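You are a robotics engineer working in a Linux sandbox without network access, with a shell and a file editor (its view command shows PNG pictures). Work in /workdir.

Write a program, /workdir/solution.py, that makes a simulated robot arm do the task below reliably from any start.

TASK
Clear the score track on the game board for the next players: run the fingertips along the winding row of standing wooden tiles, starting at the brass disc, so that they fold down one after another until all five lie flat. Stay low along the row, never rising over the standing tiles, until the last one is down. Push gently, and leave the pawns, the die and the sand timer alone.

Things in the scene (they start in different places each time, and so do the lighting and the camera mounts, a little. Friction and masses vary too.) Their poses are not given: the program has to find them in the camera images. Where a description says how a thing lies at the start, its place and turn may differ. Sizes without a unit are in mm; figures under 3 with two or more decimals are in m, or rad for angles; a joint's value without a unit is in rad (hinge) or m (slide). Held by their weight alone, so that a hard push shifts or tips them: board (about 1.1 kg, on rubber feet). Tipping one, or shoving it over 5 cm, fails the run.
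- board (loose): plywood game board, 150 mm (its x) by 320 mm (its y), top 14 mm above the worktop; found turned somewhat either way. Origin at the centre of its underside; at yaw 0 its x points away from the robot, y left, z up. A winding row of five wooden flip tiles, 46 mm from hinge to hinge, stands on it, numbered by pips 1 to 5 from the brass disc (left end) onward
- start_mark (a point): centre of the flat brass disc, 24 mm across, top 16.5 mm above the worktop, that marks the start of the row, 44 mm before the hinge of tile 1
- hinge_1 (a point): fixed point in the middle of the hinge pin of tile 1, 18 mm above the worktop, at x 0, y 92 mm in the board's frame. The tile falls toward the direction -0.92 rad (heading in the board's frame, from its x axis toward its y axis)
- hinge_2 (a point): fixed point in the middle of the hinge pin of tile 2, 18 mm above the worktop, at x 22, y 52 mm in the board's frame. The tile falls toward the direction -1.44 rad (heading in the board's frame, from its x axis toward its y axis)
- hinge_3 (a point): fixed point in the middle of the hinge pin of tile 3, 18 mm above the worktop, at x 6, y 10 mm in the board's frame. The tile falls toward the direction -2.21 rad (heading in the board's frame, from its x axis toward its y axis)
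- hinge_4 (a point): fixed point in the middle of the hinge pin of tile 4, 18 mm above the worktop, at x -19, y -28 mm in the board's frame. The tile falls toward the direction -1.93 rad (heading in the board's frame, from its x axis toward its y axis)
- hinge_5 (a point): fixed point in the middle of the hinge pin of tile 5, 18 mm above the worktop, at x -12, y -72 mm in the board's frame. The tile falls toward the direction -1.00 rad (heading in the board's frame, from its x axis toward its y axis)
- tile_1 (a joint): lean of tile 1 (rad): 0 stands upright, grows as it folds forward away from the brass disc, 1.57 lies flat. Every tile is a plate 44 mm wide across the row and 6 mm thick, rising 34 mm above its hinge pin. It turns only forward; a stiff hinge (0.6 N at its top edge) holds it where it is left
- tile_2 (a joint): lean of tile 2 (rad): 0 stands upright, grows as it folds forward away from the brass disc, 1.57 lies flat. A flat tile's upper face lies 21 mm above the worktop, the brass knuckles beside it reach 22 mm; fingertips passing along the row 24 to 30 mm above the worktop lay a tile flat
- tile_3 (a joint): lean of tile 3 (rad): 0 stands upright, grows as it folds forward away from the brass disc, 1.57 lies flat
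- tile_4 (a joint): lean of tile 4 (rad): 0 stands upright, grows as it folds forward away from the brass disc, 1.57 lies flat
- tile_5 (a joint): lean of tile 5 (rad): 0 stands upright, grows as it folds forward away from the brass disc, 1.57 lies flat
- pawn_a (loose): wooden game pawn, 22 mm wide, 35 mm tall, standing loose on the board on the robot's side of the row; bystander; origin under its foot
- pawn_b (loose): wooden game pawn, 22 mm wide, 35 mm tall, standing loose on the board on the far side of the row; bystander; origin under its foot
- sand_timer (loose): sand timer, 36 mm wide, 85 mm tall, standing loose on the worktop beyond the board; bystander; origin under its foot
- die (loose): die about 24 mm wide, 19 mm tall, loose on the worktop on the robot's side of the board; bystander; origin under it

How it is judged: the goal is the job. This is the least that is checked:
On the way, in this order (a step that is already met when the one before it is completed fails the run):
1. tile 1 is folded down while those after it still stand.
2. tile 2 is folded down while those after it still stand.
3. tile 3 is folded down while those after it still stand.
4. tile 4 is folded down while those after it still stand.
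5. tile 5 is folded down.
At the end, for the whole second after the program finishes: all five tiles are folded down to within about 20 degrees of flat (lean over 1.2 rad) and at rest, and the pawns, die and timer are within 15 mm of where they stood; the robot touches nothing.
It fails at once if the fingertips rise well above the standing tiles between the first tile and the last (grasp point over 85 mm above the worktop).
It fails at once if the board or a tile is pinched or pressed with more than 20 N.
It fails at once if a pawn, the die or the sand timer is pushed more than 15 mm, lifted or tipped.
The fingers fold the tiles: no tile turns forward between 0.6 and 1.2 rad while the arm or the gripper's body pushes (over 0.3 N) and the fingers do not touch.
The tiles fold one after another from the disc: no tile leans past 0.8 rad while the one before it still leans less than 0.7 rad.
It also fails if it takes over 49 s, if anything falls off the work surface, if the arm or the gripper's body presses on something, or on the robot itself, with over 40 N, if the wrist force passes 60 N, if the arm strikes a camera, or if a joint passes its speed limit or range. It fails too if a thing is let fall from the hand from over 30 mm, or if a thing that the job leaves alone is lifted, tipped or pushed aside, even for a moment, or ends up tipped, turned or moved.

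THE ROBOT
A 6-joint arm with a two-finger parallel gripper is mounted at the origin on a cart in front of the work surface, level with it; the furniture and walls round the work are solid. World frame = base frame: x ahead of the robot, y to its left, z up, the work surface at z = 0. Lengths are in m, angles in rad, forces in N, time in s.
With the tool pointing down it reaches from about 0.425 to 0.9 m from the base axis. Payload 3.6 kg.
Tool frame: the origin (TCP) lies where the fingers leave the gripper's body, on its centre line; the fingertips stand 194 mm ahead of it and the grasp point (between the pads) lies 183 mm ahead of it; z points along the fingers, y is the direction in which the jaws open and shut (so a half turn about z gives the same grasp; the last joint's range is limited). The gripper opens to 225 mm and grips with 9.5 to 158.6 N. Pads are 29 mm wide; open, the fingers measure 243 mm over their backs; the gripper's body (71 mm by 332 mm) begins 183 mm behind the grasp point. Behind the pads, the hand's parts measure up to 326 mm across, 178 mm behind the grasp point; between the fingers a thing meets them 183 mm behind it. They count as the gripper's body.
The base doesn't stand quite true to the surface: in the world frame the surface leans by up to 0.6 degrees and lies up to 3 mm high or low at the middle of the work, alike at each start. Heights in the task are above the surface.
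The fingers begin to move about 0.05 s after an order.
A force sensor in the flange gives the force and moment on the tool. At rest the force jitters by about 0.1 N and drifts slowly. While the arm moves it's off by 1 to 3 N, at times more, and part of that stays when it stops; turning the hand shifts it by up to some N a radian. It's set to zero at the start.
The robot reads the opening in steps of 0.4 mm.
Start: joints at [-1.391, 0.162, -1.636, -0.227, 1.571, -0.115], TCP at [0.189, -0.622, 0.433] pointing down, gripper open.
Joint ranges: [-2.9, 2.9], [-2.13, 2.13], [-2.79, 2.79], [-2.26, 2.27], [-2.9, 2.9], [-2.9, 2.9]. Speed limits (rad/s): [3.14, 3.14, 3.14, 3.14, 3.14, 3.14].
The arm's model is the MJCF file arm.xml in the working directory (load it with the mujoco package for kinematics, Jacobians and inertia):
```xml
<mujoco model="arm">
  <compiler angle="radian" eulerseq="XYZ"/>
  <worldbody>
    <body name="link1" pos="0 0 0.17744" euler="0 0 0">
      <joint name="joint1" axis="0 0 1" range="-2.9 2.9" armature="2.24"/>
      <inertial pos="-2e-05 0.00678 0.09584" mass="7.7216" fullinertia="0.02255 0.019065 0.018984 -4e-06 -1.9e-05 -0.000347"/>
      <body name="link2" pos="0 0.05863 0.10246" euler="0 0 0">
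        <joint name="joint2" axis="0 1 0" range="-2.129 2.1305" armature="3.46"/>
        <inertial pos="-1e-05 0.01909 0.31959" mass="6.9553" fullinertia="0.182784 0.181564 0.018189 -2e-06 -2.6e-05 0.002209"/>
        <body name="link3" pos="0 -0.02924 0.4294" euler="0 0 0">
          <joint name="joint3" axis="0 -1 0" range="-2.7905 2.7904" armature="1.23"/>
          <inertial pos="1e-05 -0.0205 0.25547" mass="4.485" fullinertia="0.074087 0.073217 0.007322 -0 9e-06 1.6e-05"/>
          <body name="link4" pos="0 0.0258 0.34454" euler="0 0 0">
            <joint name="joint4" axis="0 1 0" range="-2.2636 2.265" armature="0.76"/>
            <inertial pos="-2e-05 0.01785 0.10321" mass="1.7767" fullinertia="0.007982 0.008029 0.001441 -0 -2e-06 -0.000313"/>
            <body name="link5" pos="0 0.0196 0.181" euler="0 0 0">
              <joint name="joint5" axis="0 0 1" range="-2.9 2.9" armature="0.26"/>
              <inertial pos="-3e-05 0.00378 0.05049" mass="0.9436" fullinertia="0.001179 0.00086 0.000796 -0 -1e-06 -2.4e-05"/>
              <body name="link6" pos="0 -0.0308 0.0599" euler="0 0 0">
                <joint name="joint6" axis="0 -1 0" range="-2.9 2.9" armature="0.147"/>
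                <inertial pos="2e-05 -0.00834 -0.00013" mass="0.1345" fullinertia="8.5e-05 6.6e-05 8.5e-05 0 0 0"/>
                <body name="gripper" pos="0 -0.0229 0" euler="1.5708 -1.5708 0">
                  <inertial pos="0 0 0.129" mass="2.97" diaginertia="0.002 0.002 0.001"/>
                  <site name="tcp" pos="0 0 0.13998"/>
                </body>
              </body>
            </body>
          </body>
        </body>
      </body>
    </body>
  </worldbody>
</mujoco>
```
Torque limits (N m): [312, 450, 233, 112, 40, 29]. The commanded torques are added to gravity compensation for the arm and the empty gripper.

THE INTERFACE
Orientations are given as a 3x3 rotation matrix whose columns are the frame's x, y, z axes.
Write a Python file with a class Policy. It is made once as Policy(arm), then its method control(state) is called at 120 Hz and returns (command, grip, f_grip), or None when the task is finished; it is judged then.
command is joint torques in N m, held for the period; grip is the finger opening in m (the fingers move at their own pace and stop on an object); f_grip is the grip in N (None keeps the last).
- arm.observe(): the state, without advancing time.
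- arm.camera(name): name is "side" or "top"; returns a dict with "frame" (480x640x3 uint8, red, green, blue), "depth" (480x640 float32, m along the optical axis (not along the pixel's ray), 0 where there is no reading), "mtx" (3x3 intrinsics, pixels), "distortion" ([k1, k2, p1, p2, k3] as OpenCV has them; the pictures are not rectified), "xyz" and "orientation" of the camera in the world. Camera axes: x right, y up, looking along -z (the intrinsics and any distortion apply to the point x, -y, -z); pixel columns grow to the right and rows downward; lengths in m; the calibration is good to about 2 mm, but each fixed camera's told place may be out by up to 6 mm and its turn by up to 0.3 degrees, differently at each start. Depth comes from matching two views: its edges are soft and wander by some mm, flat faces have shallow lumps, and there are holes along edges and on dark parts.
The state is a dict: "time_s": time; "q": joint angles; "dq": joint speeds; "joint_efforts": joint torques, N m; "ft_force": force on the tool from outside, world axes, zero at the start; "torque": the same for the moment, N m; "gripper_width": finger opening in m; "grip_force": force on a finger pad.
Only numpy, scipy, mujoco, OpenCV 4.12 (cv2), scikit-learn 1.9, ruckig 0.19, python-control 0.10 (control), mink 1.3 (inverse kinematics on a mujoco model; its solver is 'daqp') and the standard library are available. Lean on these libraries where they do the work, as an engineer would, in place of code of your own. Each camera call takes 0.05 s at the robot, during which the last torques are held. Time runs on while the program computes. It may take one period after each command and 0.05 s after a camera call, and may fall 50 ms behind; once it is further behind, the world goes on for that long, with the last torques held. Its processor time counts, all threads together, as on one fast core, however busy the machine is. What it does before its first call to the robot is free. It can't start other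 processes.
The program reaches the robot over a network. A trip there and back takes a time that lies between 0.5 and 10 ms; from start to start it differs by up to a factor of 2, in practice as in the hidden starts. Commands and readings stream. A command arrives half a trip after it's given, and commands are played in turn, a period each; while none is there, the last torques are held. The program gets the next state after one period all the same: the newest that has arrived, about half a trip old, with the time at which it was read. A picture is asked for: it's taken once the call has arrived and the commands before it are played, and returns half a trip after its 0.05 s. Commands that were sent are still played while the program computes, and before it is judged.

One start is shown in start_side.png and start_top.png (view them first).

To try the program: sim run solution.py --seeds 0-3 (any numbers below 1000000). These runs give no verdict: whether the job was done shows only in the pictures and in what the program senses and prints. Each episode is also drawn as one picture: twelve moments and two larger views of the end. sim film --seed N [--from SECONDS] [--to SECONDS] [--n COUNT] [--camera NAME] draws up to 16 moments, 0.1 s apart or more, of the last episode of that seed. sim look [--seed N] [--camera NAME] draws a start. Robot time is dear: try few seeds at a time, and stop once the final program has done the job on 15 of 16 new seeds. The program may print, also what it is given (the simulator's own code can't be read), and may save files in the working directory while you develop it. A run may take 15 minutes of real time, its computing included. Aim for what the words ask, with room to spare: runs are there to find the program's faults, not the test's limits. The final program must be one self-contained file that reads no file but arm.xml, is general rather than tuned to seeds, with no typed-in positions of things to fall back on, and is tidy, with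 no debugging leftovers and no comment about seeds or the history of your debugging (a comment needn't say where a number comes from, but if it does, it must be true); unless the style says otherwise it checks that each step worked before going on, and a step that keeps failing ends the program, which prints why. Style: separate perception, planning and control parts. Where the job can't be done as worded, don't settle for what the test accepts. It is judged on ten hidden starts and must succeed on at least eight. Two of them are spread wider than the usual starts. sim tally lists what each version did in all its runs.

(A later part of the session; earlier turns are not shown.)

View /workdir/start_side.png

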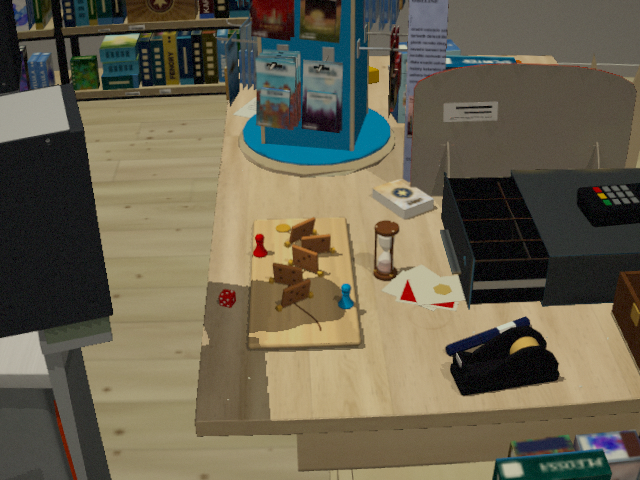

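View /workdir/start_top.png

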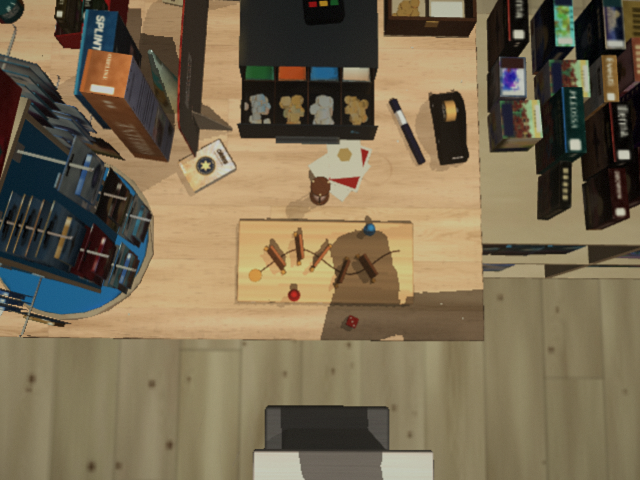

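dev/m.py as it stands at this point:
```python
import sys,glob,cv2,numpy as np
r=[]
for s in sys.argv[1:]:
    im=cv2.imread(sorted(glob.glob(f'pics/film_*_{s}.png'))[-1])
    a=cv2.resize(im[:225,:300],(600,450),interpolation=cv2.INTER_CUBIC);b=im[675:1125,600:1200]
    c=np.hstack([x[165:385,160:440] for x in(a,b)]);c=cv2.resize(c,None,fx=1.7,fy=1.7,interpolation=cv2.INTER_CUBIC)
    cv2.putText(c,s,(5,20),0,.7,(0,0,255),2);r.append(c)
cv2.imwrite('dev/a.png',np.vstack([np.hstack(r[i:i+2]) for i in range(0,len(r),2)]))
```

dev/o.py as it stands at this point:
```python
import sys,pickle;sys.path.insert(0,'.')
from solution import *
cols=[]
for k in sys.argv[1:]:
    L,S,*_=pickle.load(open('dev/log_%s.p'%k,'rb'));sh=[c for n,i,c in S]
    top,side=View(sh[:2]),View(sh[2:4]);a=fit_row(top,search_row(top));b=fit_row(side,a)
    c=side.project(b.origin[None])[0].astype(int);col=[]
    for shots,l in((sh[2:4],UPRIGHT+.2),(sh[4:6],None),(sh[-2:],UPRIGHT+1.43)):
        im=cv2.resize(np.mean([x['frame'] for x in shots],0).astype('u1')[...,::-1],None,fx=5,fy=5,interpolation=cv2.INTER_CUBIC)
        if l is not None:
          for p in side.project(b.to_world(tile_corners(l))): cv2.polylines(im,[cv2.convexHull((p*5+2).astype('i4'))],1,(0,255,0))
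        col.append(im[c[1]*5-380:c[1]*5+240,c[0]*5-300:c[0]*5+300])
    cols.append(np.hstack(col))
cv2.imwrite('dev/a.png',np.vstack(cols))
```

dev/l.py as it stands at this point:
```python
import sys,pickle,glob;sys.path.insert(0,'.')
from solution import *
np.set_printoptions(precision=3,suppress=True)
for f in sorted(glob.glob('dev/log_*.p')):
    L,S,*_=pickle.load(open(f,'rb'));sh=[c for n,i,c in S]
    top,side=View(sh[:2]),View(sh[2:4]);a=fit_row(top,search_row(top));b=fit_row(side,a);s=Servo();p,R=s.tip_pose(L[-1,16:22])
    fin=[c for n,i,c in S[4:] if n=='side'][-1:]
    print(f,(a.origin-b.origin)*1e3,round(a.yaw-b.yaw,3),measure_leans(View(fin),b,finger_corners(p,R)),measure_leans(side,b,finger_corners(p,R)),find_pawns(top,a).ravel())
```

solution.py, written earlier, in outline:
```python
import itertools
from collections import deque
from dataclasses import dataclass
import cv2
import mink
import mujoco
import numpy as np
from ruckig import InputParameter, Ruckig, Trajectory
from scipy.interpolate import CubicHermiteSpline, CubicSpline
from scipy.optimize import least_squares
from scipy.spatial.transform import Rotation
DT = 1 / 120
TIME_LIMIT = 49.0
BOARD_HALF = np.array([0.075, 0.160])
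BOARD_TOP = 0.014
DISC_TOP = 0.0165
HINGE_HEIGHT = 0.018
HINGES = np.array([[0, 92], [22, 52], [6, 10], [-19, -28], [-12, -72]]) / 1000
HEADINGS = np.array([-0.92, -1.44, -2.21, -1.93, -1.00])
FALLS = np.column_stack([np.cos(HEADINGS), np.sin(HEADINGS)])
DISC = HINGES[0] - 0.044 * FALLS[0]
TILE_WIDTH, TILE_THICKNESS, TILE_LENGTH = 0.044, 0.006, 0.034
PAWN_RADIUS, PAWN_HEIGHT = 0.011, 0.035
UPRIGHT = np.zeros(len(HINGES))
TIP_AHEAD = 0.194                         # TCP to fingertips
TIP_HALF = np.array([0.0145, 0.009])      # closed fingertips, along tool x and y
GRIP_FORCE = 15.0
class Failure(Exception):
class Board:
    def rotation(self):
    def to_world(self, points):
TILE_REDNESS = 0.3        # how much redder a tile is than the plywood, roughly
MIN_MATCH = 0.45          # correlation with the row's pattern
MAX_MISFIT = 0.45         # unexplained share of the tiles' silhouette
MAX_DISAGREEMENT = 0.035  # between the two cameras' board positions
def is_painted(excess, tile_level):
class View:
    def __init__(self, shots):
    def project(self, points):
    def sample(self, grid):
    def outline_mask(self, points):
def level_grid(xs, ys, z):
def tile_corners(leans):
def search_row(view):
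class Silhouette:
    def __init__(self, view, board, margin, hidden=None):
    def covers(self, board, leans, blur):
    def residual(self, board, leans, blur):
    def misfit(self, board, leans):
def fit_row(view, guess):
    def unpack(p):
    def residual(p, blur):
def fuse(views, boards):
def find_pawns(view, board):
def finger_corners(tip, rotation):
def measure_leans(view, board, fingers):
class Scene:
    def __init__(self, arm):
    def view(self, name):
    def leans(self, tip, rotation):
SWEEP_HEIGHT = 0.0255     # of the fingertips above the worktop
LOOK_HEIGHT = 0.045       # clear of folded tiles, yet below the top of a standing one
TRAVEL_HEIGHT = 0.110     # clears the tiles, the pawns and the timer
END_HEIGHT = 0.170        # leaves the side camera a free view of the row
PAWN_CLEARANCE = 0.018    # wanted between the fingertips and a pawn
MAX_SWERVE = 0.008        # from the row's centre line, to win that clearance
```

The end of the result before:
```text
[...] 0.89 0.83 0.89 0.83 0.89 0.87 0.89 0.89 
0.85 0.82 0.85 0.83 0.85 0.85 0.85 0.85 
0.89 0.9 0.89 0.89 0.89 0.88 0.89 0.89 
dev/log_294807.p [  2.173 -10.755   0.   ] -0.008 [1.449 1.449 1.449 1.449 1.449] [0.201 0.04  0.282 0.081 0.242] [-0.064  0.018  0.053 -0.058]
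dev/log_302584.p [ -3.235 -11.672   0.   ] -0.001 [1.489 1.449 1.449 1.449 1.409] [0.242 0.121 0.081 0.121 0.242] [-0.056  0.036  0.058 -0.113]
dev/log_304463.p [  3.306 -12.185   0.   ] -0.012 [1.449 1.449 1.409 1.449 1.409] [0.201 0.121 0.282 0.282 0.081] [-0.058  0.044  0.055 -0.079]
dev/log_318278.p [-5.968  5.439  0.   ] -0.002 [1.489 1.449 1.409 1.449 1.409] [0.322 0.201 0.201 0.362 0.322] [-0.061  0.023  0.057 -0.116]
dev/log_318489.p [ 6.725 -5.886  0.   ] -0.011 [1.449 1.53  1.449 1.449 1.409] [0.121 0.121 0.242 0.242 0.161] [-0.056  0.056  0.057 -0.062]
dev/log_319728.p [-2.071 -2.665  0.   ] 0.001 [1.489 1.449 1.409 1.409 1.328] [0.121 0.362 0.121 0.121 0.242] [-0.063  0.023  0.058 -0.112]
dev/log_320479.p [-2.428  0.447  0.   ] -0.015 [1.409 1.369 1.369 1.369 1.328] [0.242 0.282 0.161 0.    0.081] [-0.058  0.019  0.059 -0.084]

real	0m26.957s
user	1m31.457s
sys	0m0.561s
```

```bash
cd /workdir; sim run solution.py --seeds 200-203 | grep -v drawn; sim run solution.py --seeds 204-207 | grep -v drawn; python3 dev/m.py 200 201 202 203 204 205 206 207
```

View /workdir/dev/a.png

```text
seed 200: ran (30.53 s, 0.23 s of it while the program computed)
  peaks (forces smoothed over 0.04 s; joint_speed as a share of its limit): {'wrist_N': 7.19, 'joint_speed': 0.18}
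  printed:
    All five tiles are down; leans [1.49 1.45 1.41 1.45 1.41] rad
seed 201: ran (30.03 s, 0.19 s of it while the program computed)
  peaks (forces smoothed over 0.04 s; joint_speed as a share of its limit): {'wrist_N': 7.47, 'joint_speed': 0.2}
  printed:
    All five tiles are down; leans [1.41 1.41 1.41 1.41 1.37] rad
seed 202: ran (30.19 s, 0.22 s of it while the program computed)
  peaks (forces smoothed over 0.04 s; joint_speed as a share of its limit): {'wrist_N': 6.38, 'joint_speed': 0.2}
  printed:
    All five tiles are down; leans [1.45 1.45 1.41 1.45 1.41] rad
seed 203: ran (29.58 s, 0.2 s of it while the program computed)
  peaks (forces smoothed over 0.04 s; joint_speed as a share of its limit): {'wrist_N': 6.26, 'joint_speed': 0.26}
  printed:
    All five tiles are down; leans [1.45 1.41 1.45 1.45 1.41] rad
4 run
seed 204: ran (30.37 s, 0.2 s of it while the program computed)
  peaks (forces smoothed over 0.04 s; joint_speed as a share of its limit): {'wrist_N': 6.47, 'joint_speed': 0.2}
  printed:
    All five tiles are down; leans [1.49 1.45 1.41 1.41 1.41] rad
seed 205: ran (29.99 s, 0.23 s of it while the program computed)
  peaks (forces smoothed over 0.04 s; joint_speed as a share of its limit): {'wrist_N': 5.5, 'joint_speed': 0.26}
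  printed:
    All five tiles are down; leans [1.45 1.41 1.45 1.45 1.41] rad
seed 206: ran (30.17 s, 0.2 s of it while the program computed)
  peaks (forces smoothed over 0.04 s; joint_speed as a share of its limit): {'wrist_N': 6.88, 'joint_speed': 0.21}
  printed:
    All five tiles are down; leans [1.45 1.41 1.41 1.41 1.37] rad
seed 207: ran (29.75 s, 0.19 s of it while the program computed)
  peaks (forces smoothed over 0.04 s; joint_speed as a share of its limit): {'wrist_N': 7.42, 'joint_speed': 0.21}
  printed:
    All five tiles are down; leans [1.45 1.45 1.41 1.41 1.37] rad
4 run
```

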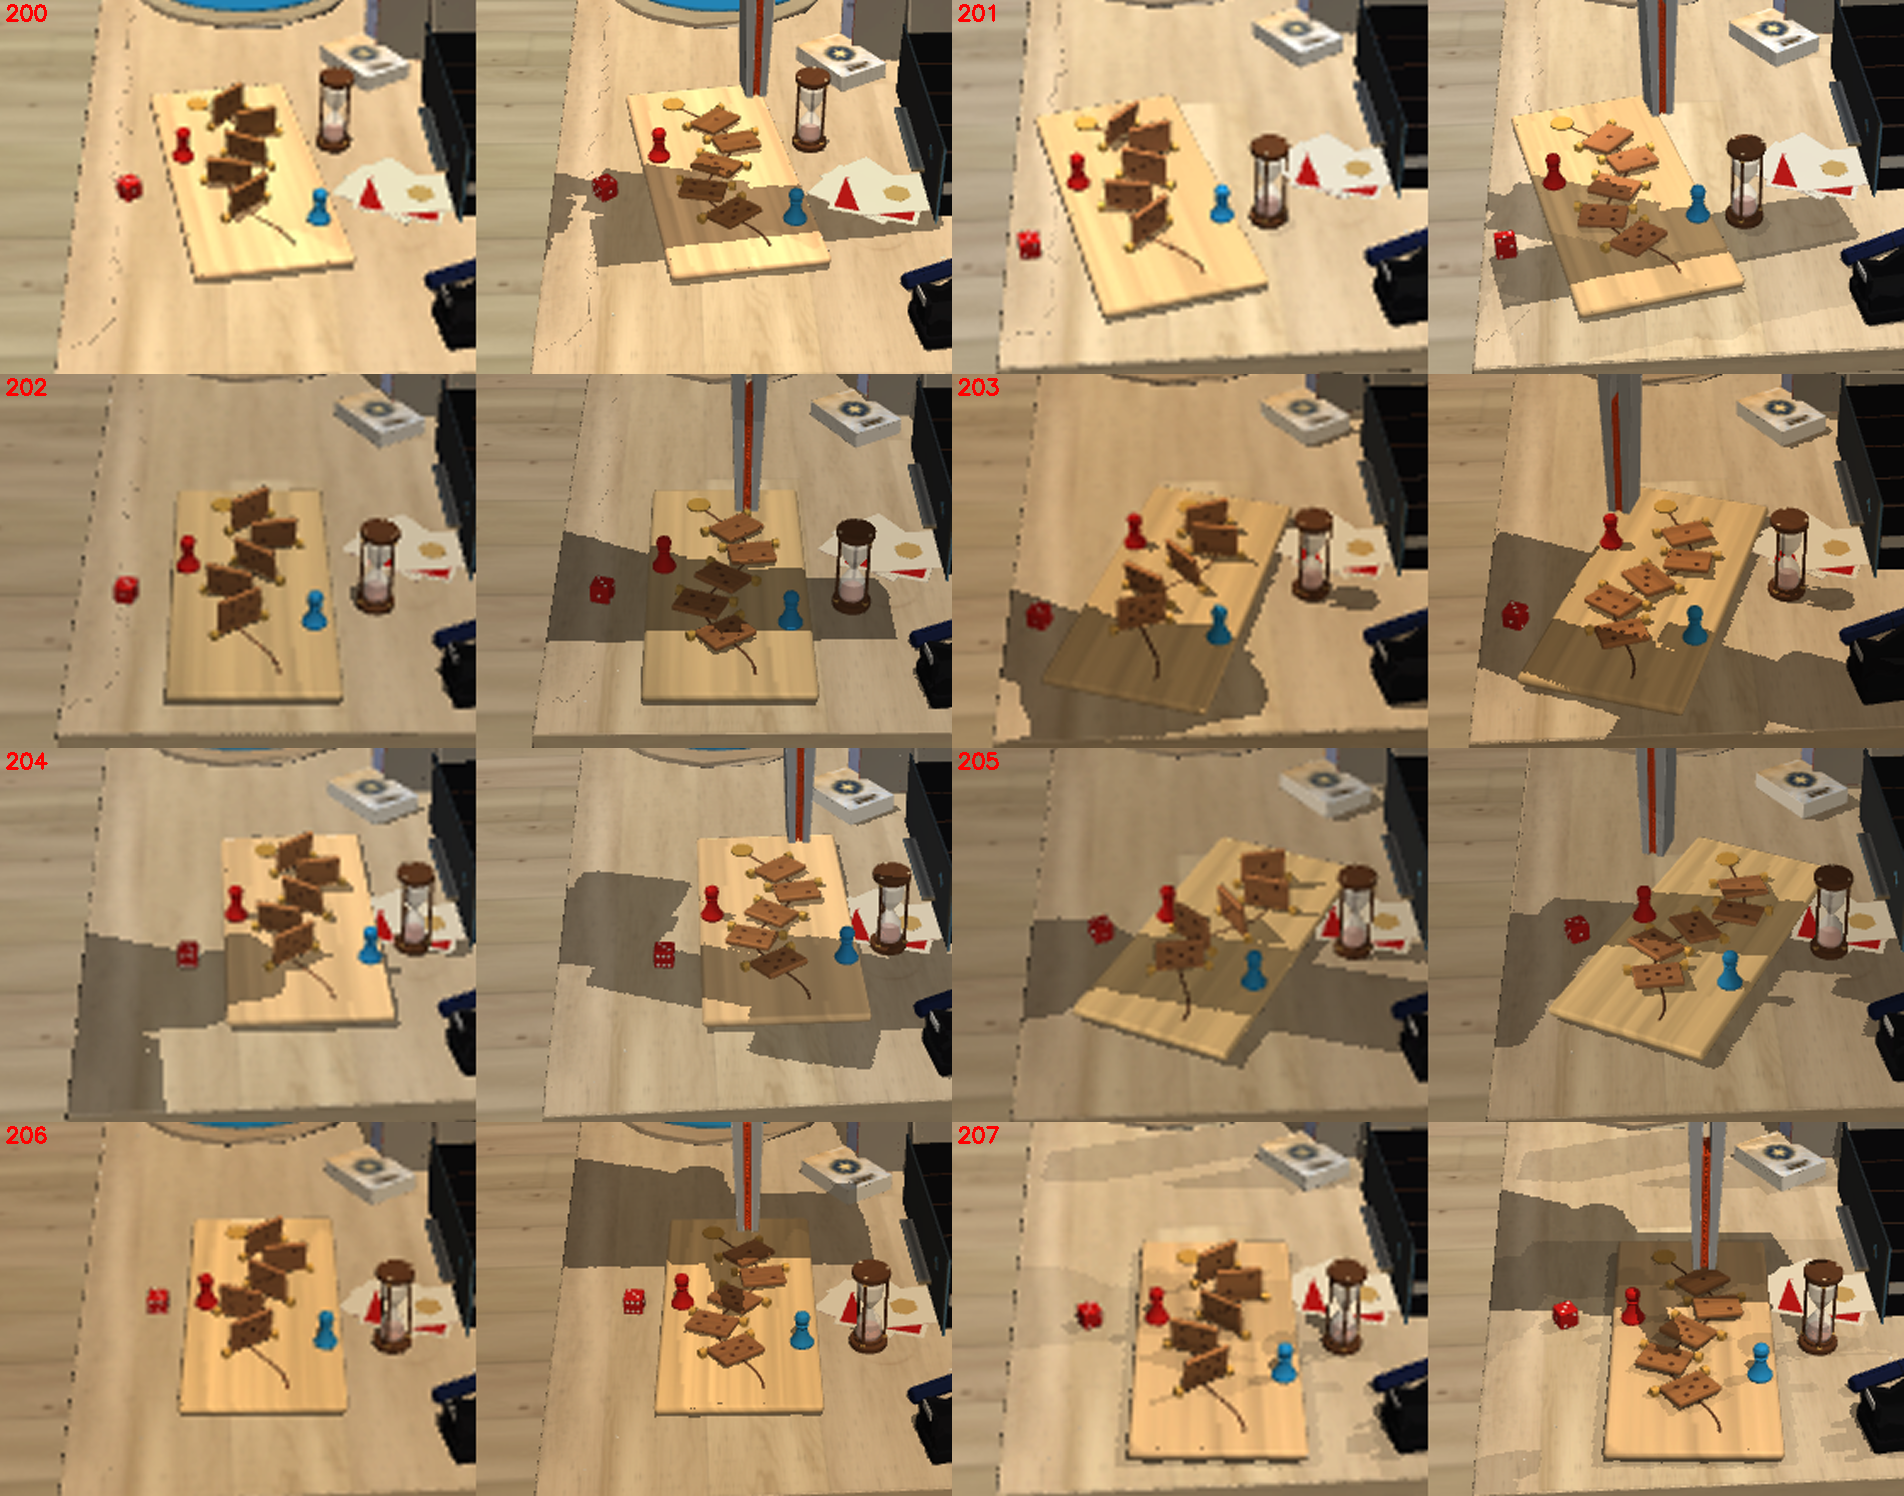

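```bash
cd /workdir; sim run solution.py --seeds 208-211 | grep -v drawn; sim run solution.py --seeds 212-215 | grep -v drawn; python3 dev/m.py 208 209 210 211 212 213 214 215; sim tally
```

View /workdir/dev/a.png

```text
seed 208: ran (30.74 s, 0.23 s of it while the program computed)
  peaks (forces smoothed over 0.04 s; joint_speed as a share of its limit): {'wrist_N': 5.53, 'joint_speed': 0.23}
  printed:
    All five tiles are down; leans [1.45 1.41 1.41 1.45 1.41] rad
seed 209: ran (30.67 s, 0.19 s of it while the program computed)
  peaks (forces smoothed over 0.04 s; joint_speed as a share of its limit): {'wrist_N': 6.98, 'joint_speed': 0.21}
  printed:
    All five tiles are down; leans [1.45 1.41 1.41 1.41 1.41] rad
seed 210: ran (31.07 s, 0.21 s of it while the program computed)
  peaks (forces smoothed over 0.04 s; joint_speed as a share of its limit): {'wrist_N': 7.01, 'joint_speed': 0.2}
  printed:
    All five tiles are down; leans [1.41 1.41 1.41 1.41 1.37] rad
seed 211: ran (30.35 s, 0.2 s of it while the program computed)
  peaks (forces smoothed over 0.04 s; joint_speed as a share of its limit): {'wrist_N': 7.01, 'joint_speed': 0.19}
  printed:
    All five tiles are down; leans [1.45 1.41 1.41 1.45 1.41] rad
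4 run
seed 212: ran (29.67 s, 0.2 s of it while the program computed)
  peaks (forces smoothed over 0.04 s; joint_speed as a share of its limit): {'wrist_N': 7.12, 'joint_speed': 0.24}
  printed:
    All five tiles are down; leans [1.45 1.41 1.41 1.41 1.37] rad
seed 213: ran (29.81 s, 0.18 s of it while the program computed)
  peaks (forces smoothed over 0.04 s; joint_speed as a share of its limit): {'wrist_N': 5.66, 'joint_speed': 0.25}
  printed:
    All five tiles are down; leans [1.45 1.41 1.41 1.41 1.41] rad
seed 214: ran (36.53 s, 0.23 s of it while the program computed)
  peaks (forces smoothed over 0.04 s; joint_speed as a share of its limit): {'wrist_N': 5.92, 'joint_speed': 0.21}
  printed:
    Stopped: tile 1 is not down; leans [1.25 1.25 1.25 1.29 1.29] rad
seed 215: ran (29.92 s, 0.19 s of it while the program computed)
  peaks (forces smoothed over 0.04 s; joint_speed as a share of its limit): {'wrist_N': 7.1, 'joint_speed': 0.19}
  printed:
    All five tiles are down; leans [1.41 1.41 1.41 1.45 1.41] rad
4 run
version 1, dev/probe.py: 4 runs, on seeds 0-3; peak wrist force 1 N, highest fall 0 mm, largest shift of a thing to be left alone 0 mm
version 2, dev/run.py: 1 runs, on seeds 0; peak wrist force 8 N, highest fall 0 mm, largest shift of a thing to be left alone 0 mm
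version 3, dev/run.py: 2 runs, on seeds 1-2; peak wrist force 34 N, highest fall 0 mm, largest shift of a thing to be left alone 0 mm
version 4, dev/run.py: 2 runs, on seeds 1,3; peak wrist force 14 N, highest fall 0 mm, largest shift of a thing to be left alone 0 mm
version 5, dev/run.py: 3 runs, on seeds 3-5; peak wrist force 6 N, highest fall 0 mm, largest shift of a thing to be left alone 0 mm
version 6, dev/run2.py: 1 runs, on seeds 6; peak wrist force 6 N, highest fall 0 mm, largest shift of a thing to be left alone 0 mm
version 7, solution.py: 4 runs, on seeds 100-103; peak wrist force 7 N, highest fall 0 mm, largest shift of a thing to be left alone 0 mm
version 8, solution.py as it stands: 16 runs, on seeds 200-215; peak wrist force 8 N, highest fall 0 mm, largest shift of a thing to be left alone 0 mm
```

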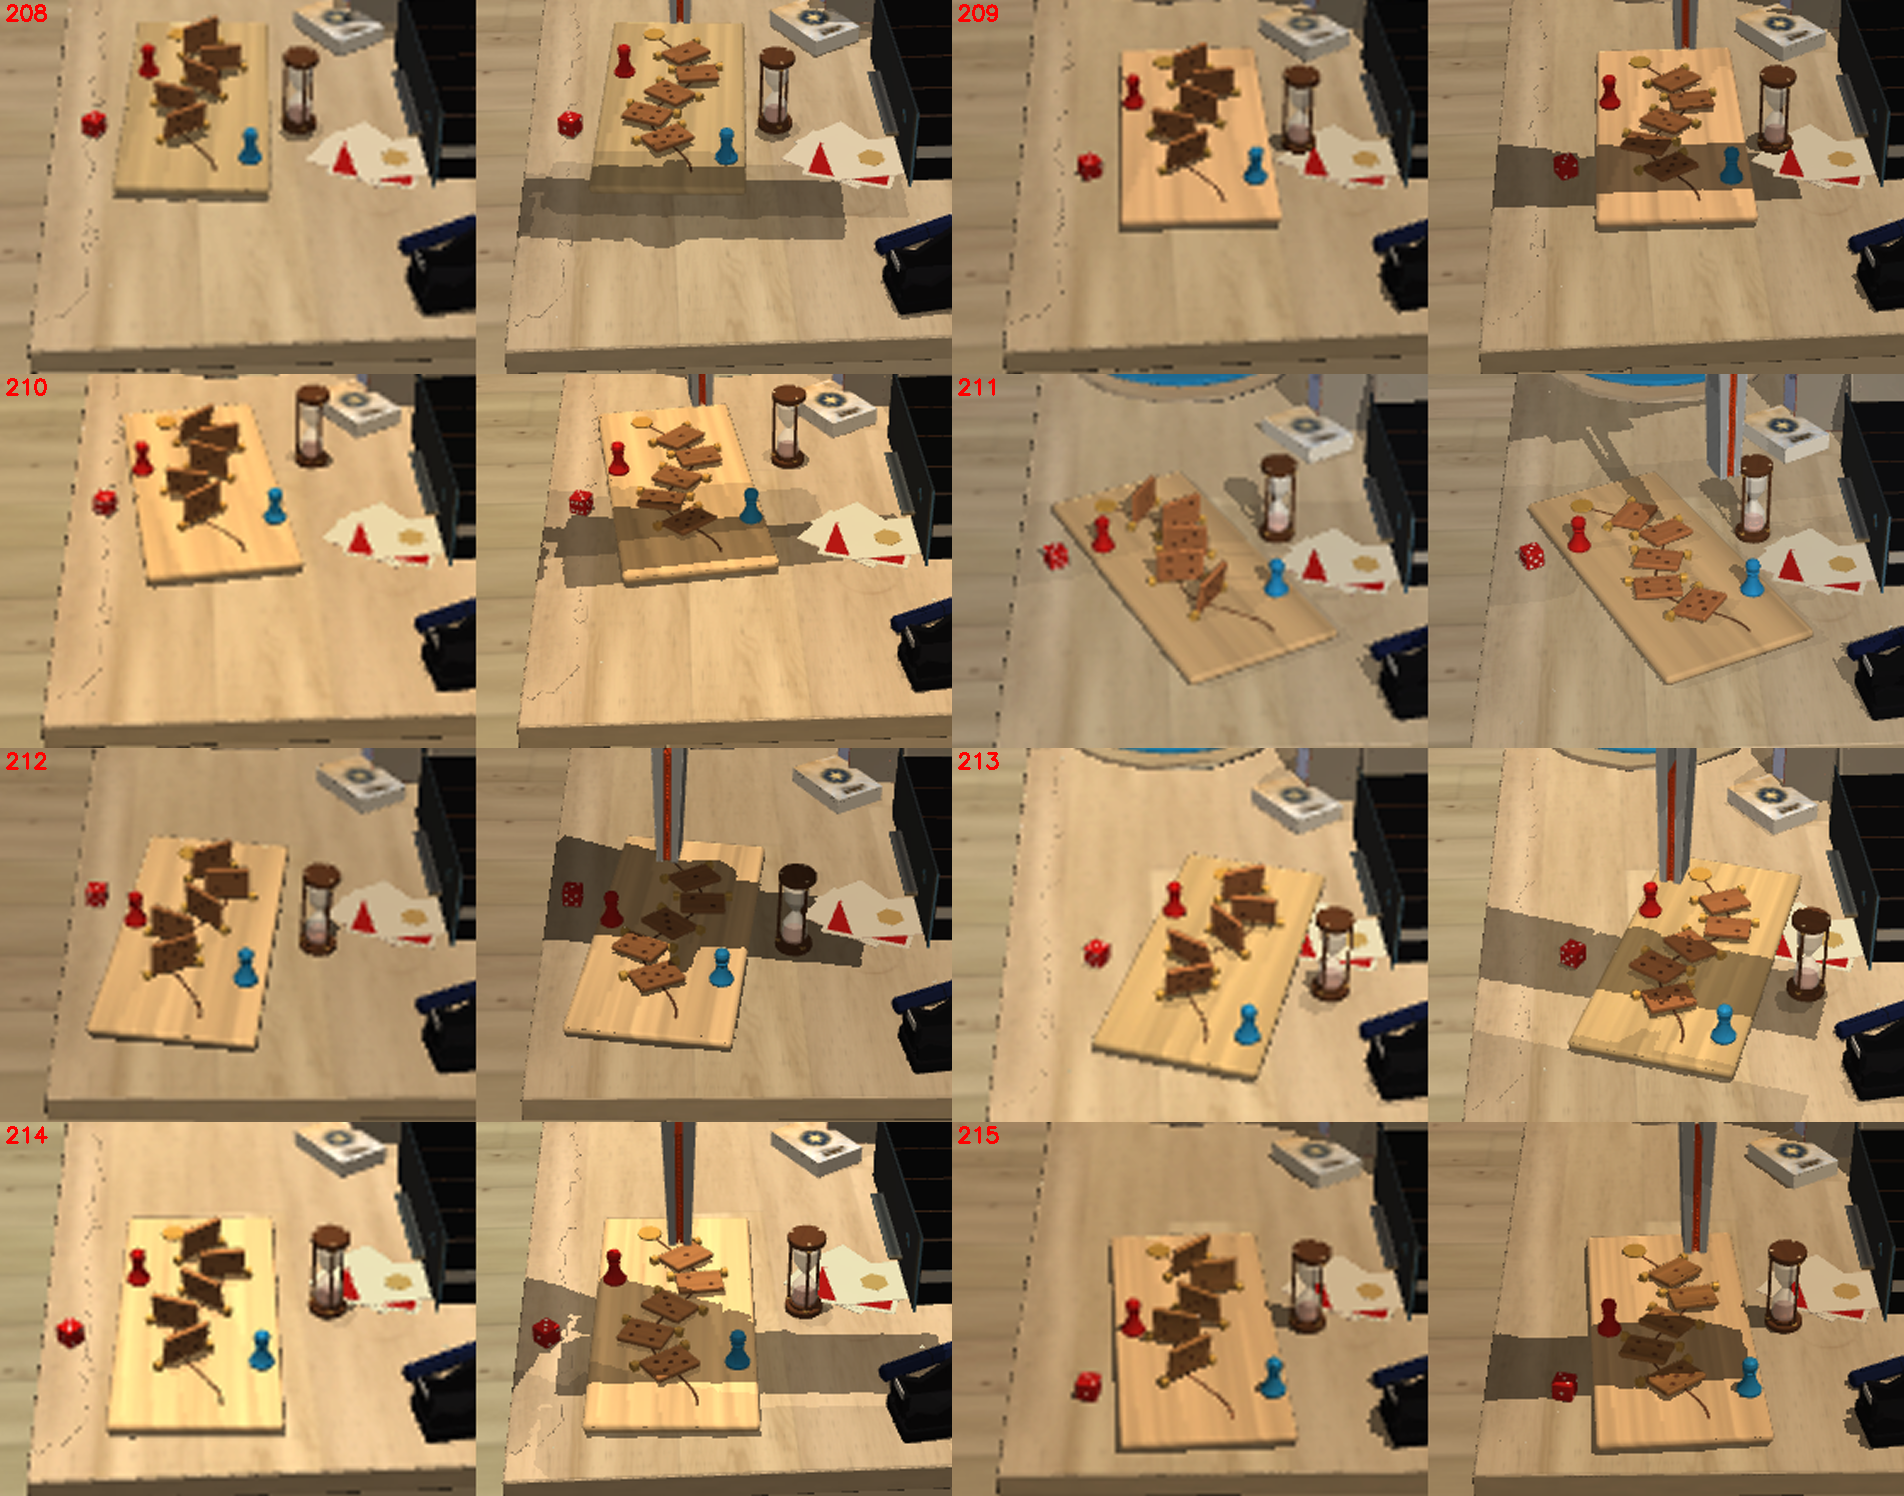

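```bash
cd /workdir; cat solution.py dev/tail.py > dev/run.py; sim run dev/run.py --seeds 214 | tee /tmp/o; k=$(awk '$1=="log"{print $2}' /tmp/o); python3 dev/o.py $k 319728; python3 dev/l.py | grep $k
```

View /workdir/dev/a.png

```text
seed 214: ran (36.53 s, 0.23 s of it while the program computed)
  peaks (forces smoothed over 0.04 s; joint_speed as a share of its limit): {'wrist_N': 5.92, 'joint_speed': 0.21}
  printed:
    look [1.29 1.29 1.29 1.29 1.25]
    look [1.29 1.29 1.29 1.33 1.29]
    look [1.25 1.25 1.25 1.29 1.29]
    Stopped: tile 1 is not down; leans [1.25 1.25 1.25 1.29 1.29] rad
    log 303370 Board(origin=array([ 0.48935839, -0.05209133,  0.00122283]), yaw=np.float64(-0.04082819720203068)) [-0.00800108  0.00325039] [13.  27.  16.2  6.7  1.8  1.9]
seed 214 drawn, picture: /workdir/pics/film_34_214.png
1 run
dev/log_303370.p [ -1.393 -14.804   0.   ] 0.004 [1.248 1.248 1.248 1.288 1.288] [0.    0.081 0.121 0.    0.121] [-0.06   0.049  0.055 -0.079]
```

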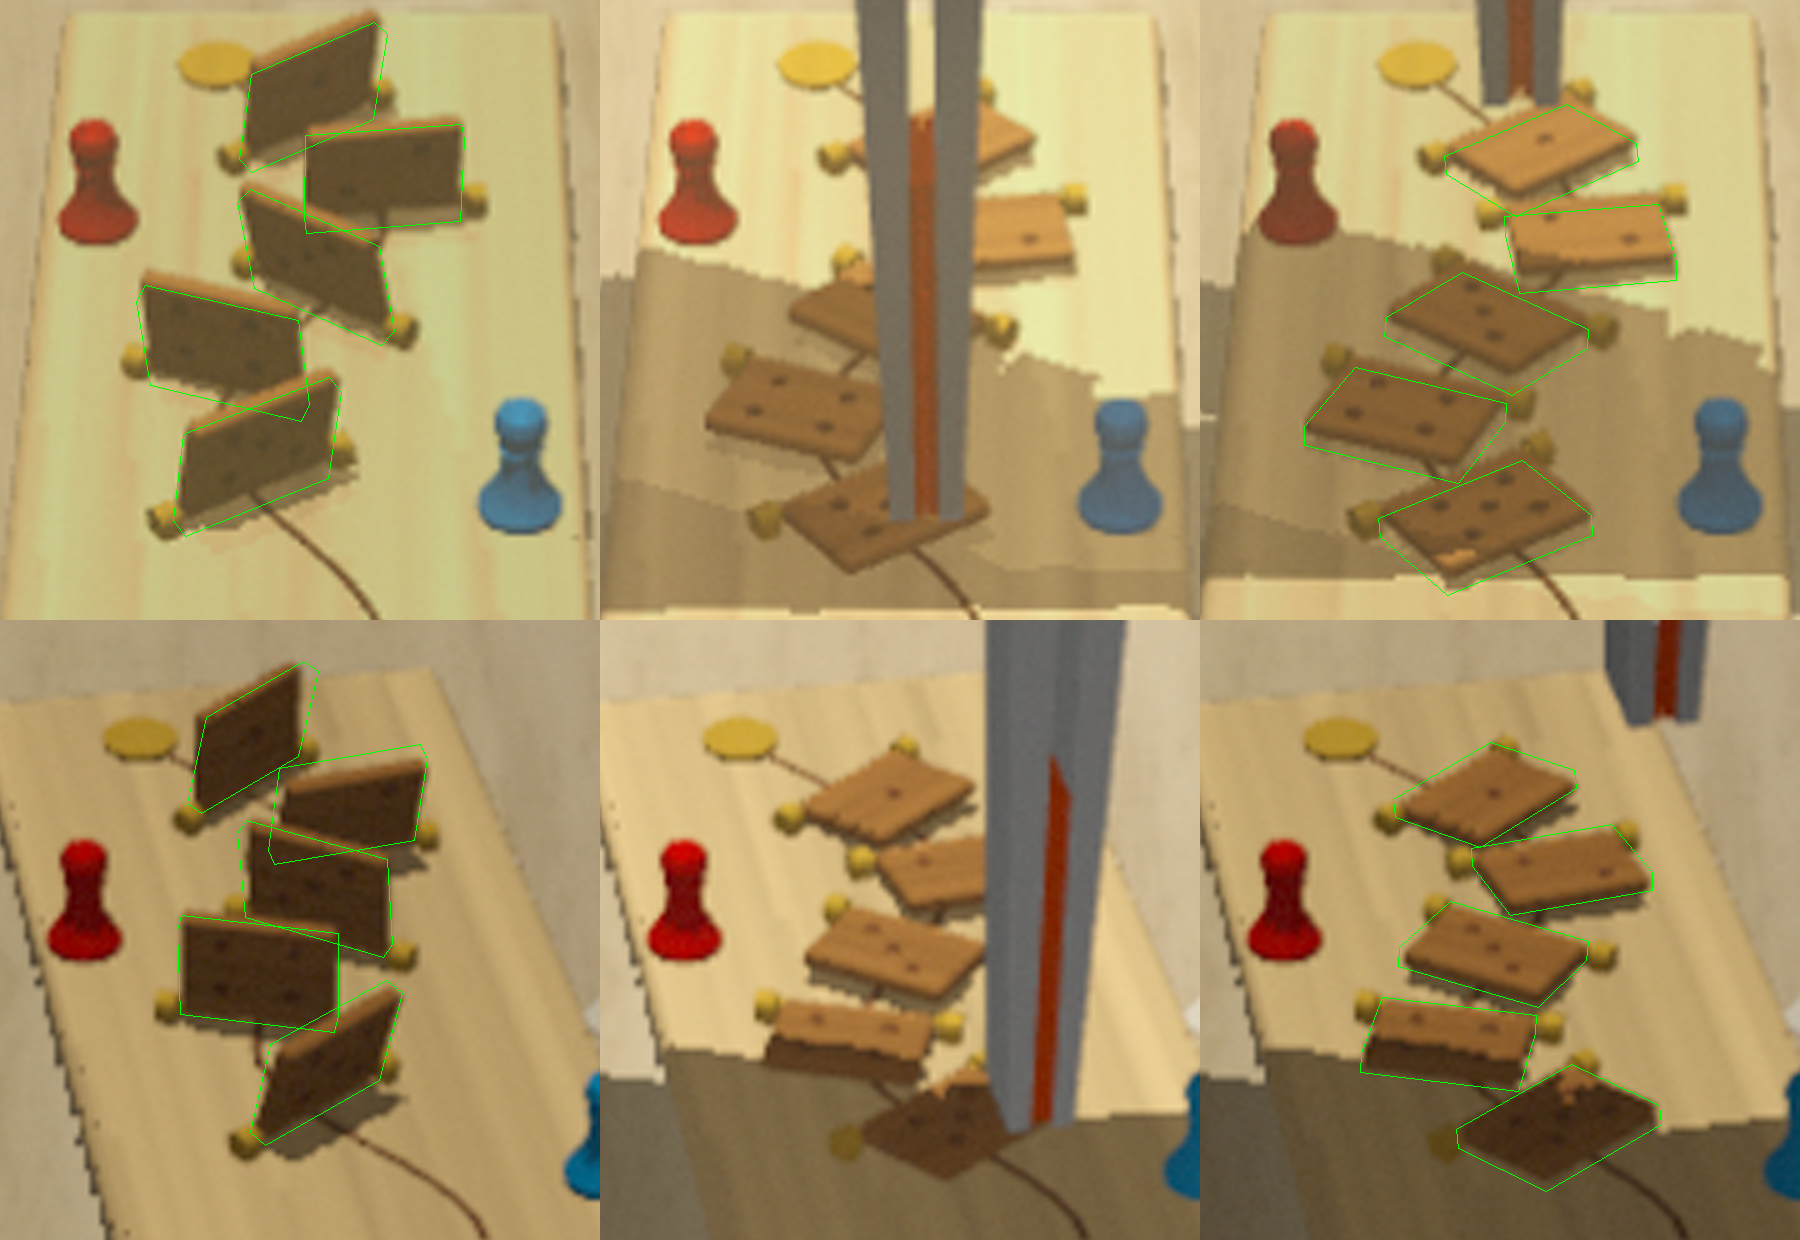

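```bash
cd /workdir; cat > dev/r.py <<'E'
import sys,pickle;sys.path.insert(0,'.')
from solution import *
for k in('303370','319728','302584'):
    L,S,*_=pickle.load(open(f'dev/log_{k}.p','rb'));sh=[c for n,i,c in S]
    top,side=View(sh[:2]),View(sh[2:4]);b=fit_row(side,fit_row(top,search_row(top)));F=finger_corners(*Servo().tip_pose(L[-1,16:22]));v=View(sh[-2:]);R=[]
    sil=Silhouette(v,b,10,v.outline_mask(F))
    for dy in np.arange(-4,9)*1e-3:
        B=Board(b.origin+[0,dy,0],b.yaw);l=measure_leans(v,B,F);R.append((round(float((sil.residual(B,l,1.5)**2).sum())),round(dy*1e3),l.round(2)))
    print(k,'as run',R[4],'best',min(R,key=lambda r:r[0]))
E
python3 dev/r.py; sim tally | tail -2; grep -n "print\|seed" solution.py
```

```text
303370 as run (511, 0, array([1.25, 1.25, 1.25, 1.29, 1.29])) best (154, 7, array([1.41, 1.41, 1.41, 1.45, 1.45]))
319728 as run (183, 0, array([1.49, 1.45, 1.41, 1.41, 1.33])) best (180, -1, array([1.49, 1.41, 1.37, 1.37, 1.33]))
302584 as run (158, 0, array([1.49, 1.45, 1.45, 1.45, 1.41])) best (158, 0, array([1.49, 1.45, 1.45, 1.45, 1.41]))
version 8, solution.py as it stands: 16 runs, on seeds 200-215; peak wrist force 8 N, highest fall 0 mm, largest shift of a thing to be left alone 0 mm
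version 9, dev/run.py: 1 runs, on seeds 214; peak wrist force 6 N, highest fall 0 mm, largest shift of a thing to be left alone 0 mm
558:            print(f"Stopped: {failure}")
628:        print(f"All five tiles are down; leans {np.round(leans, 2)} rad")
```

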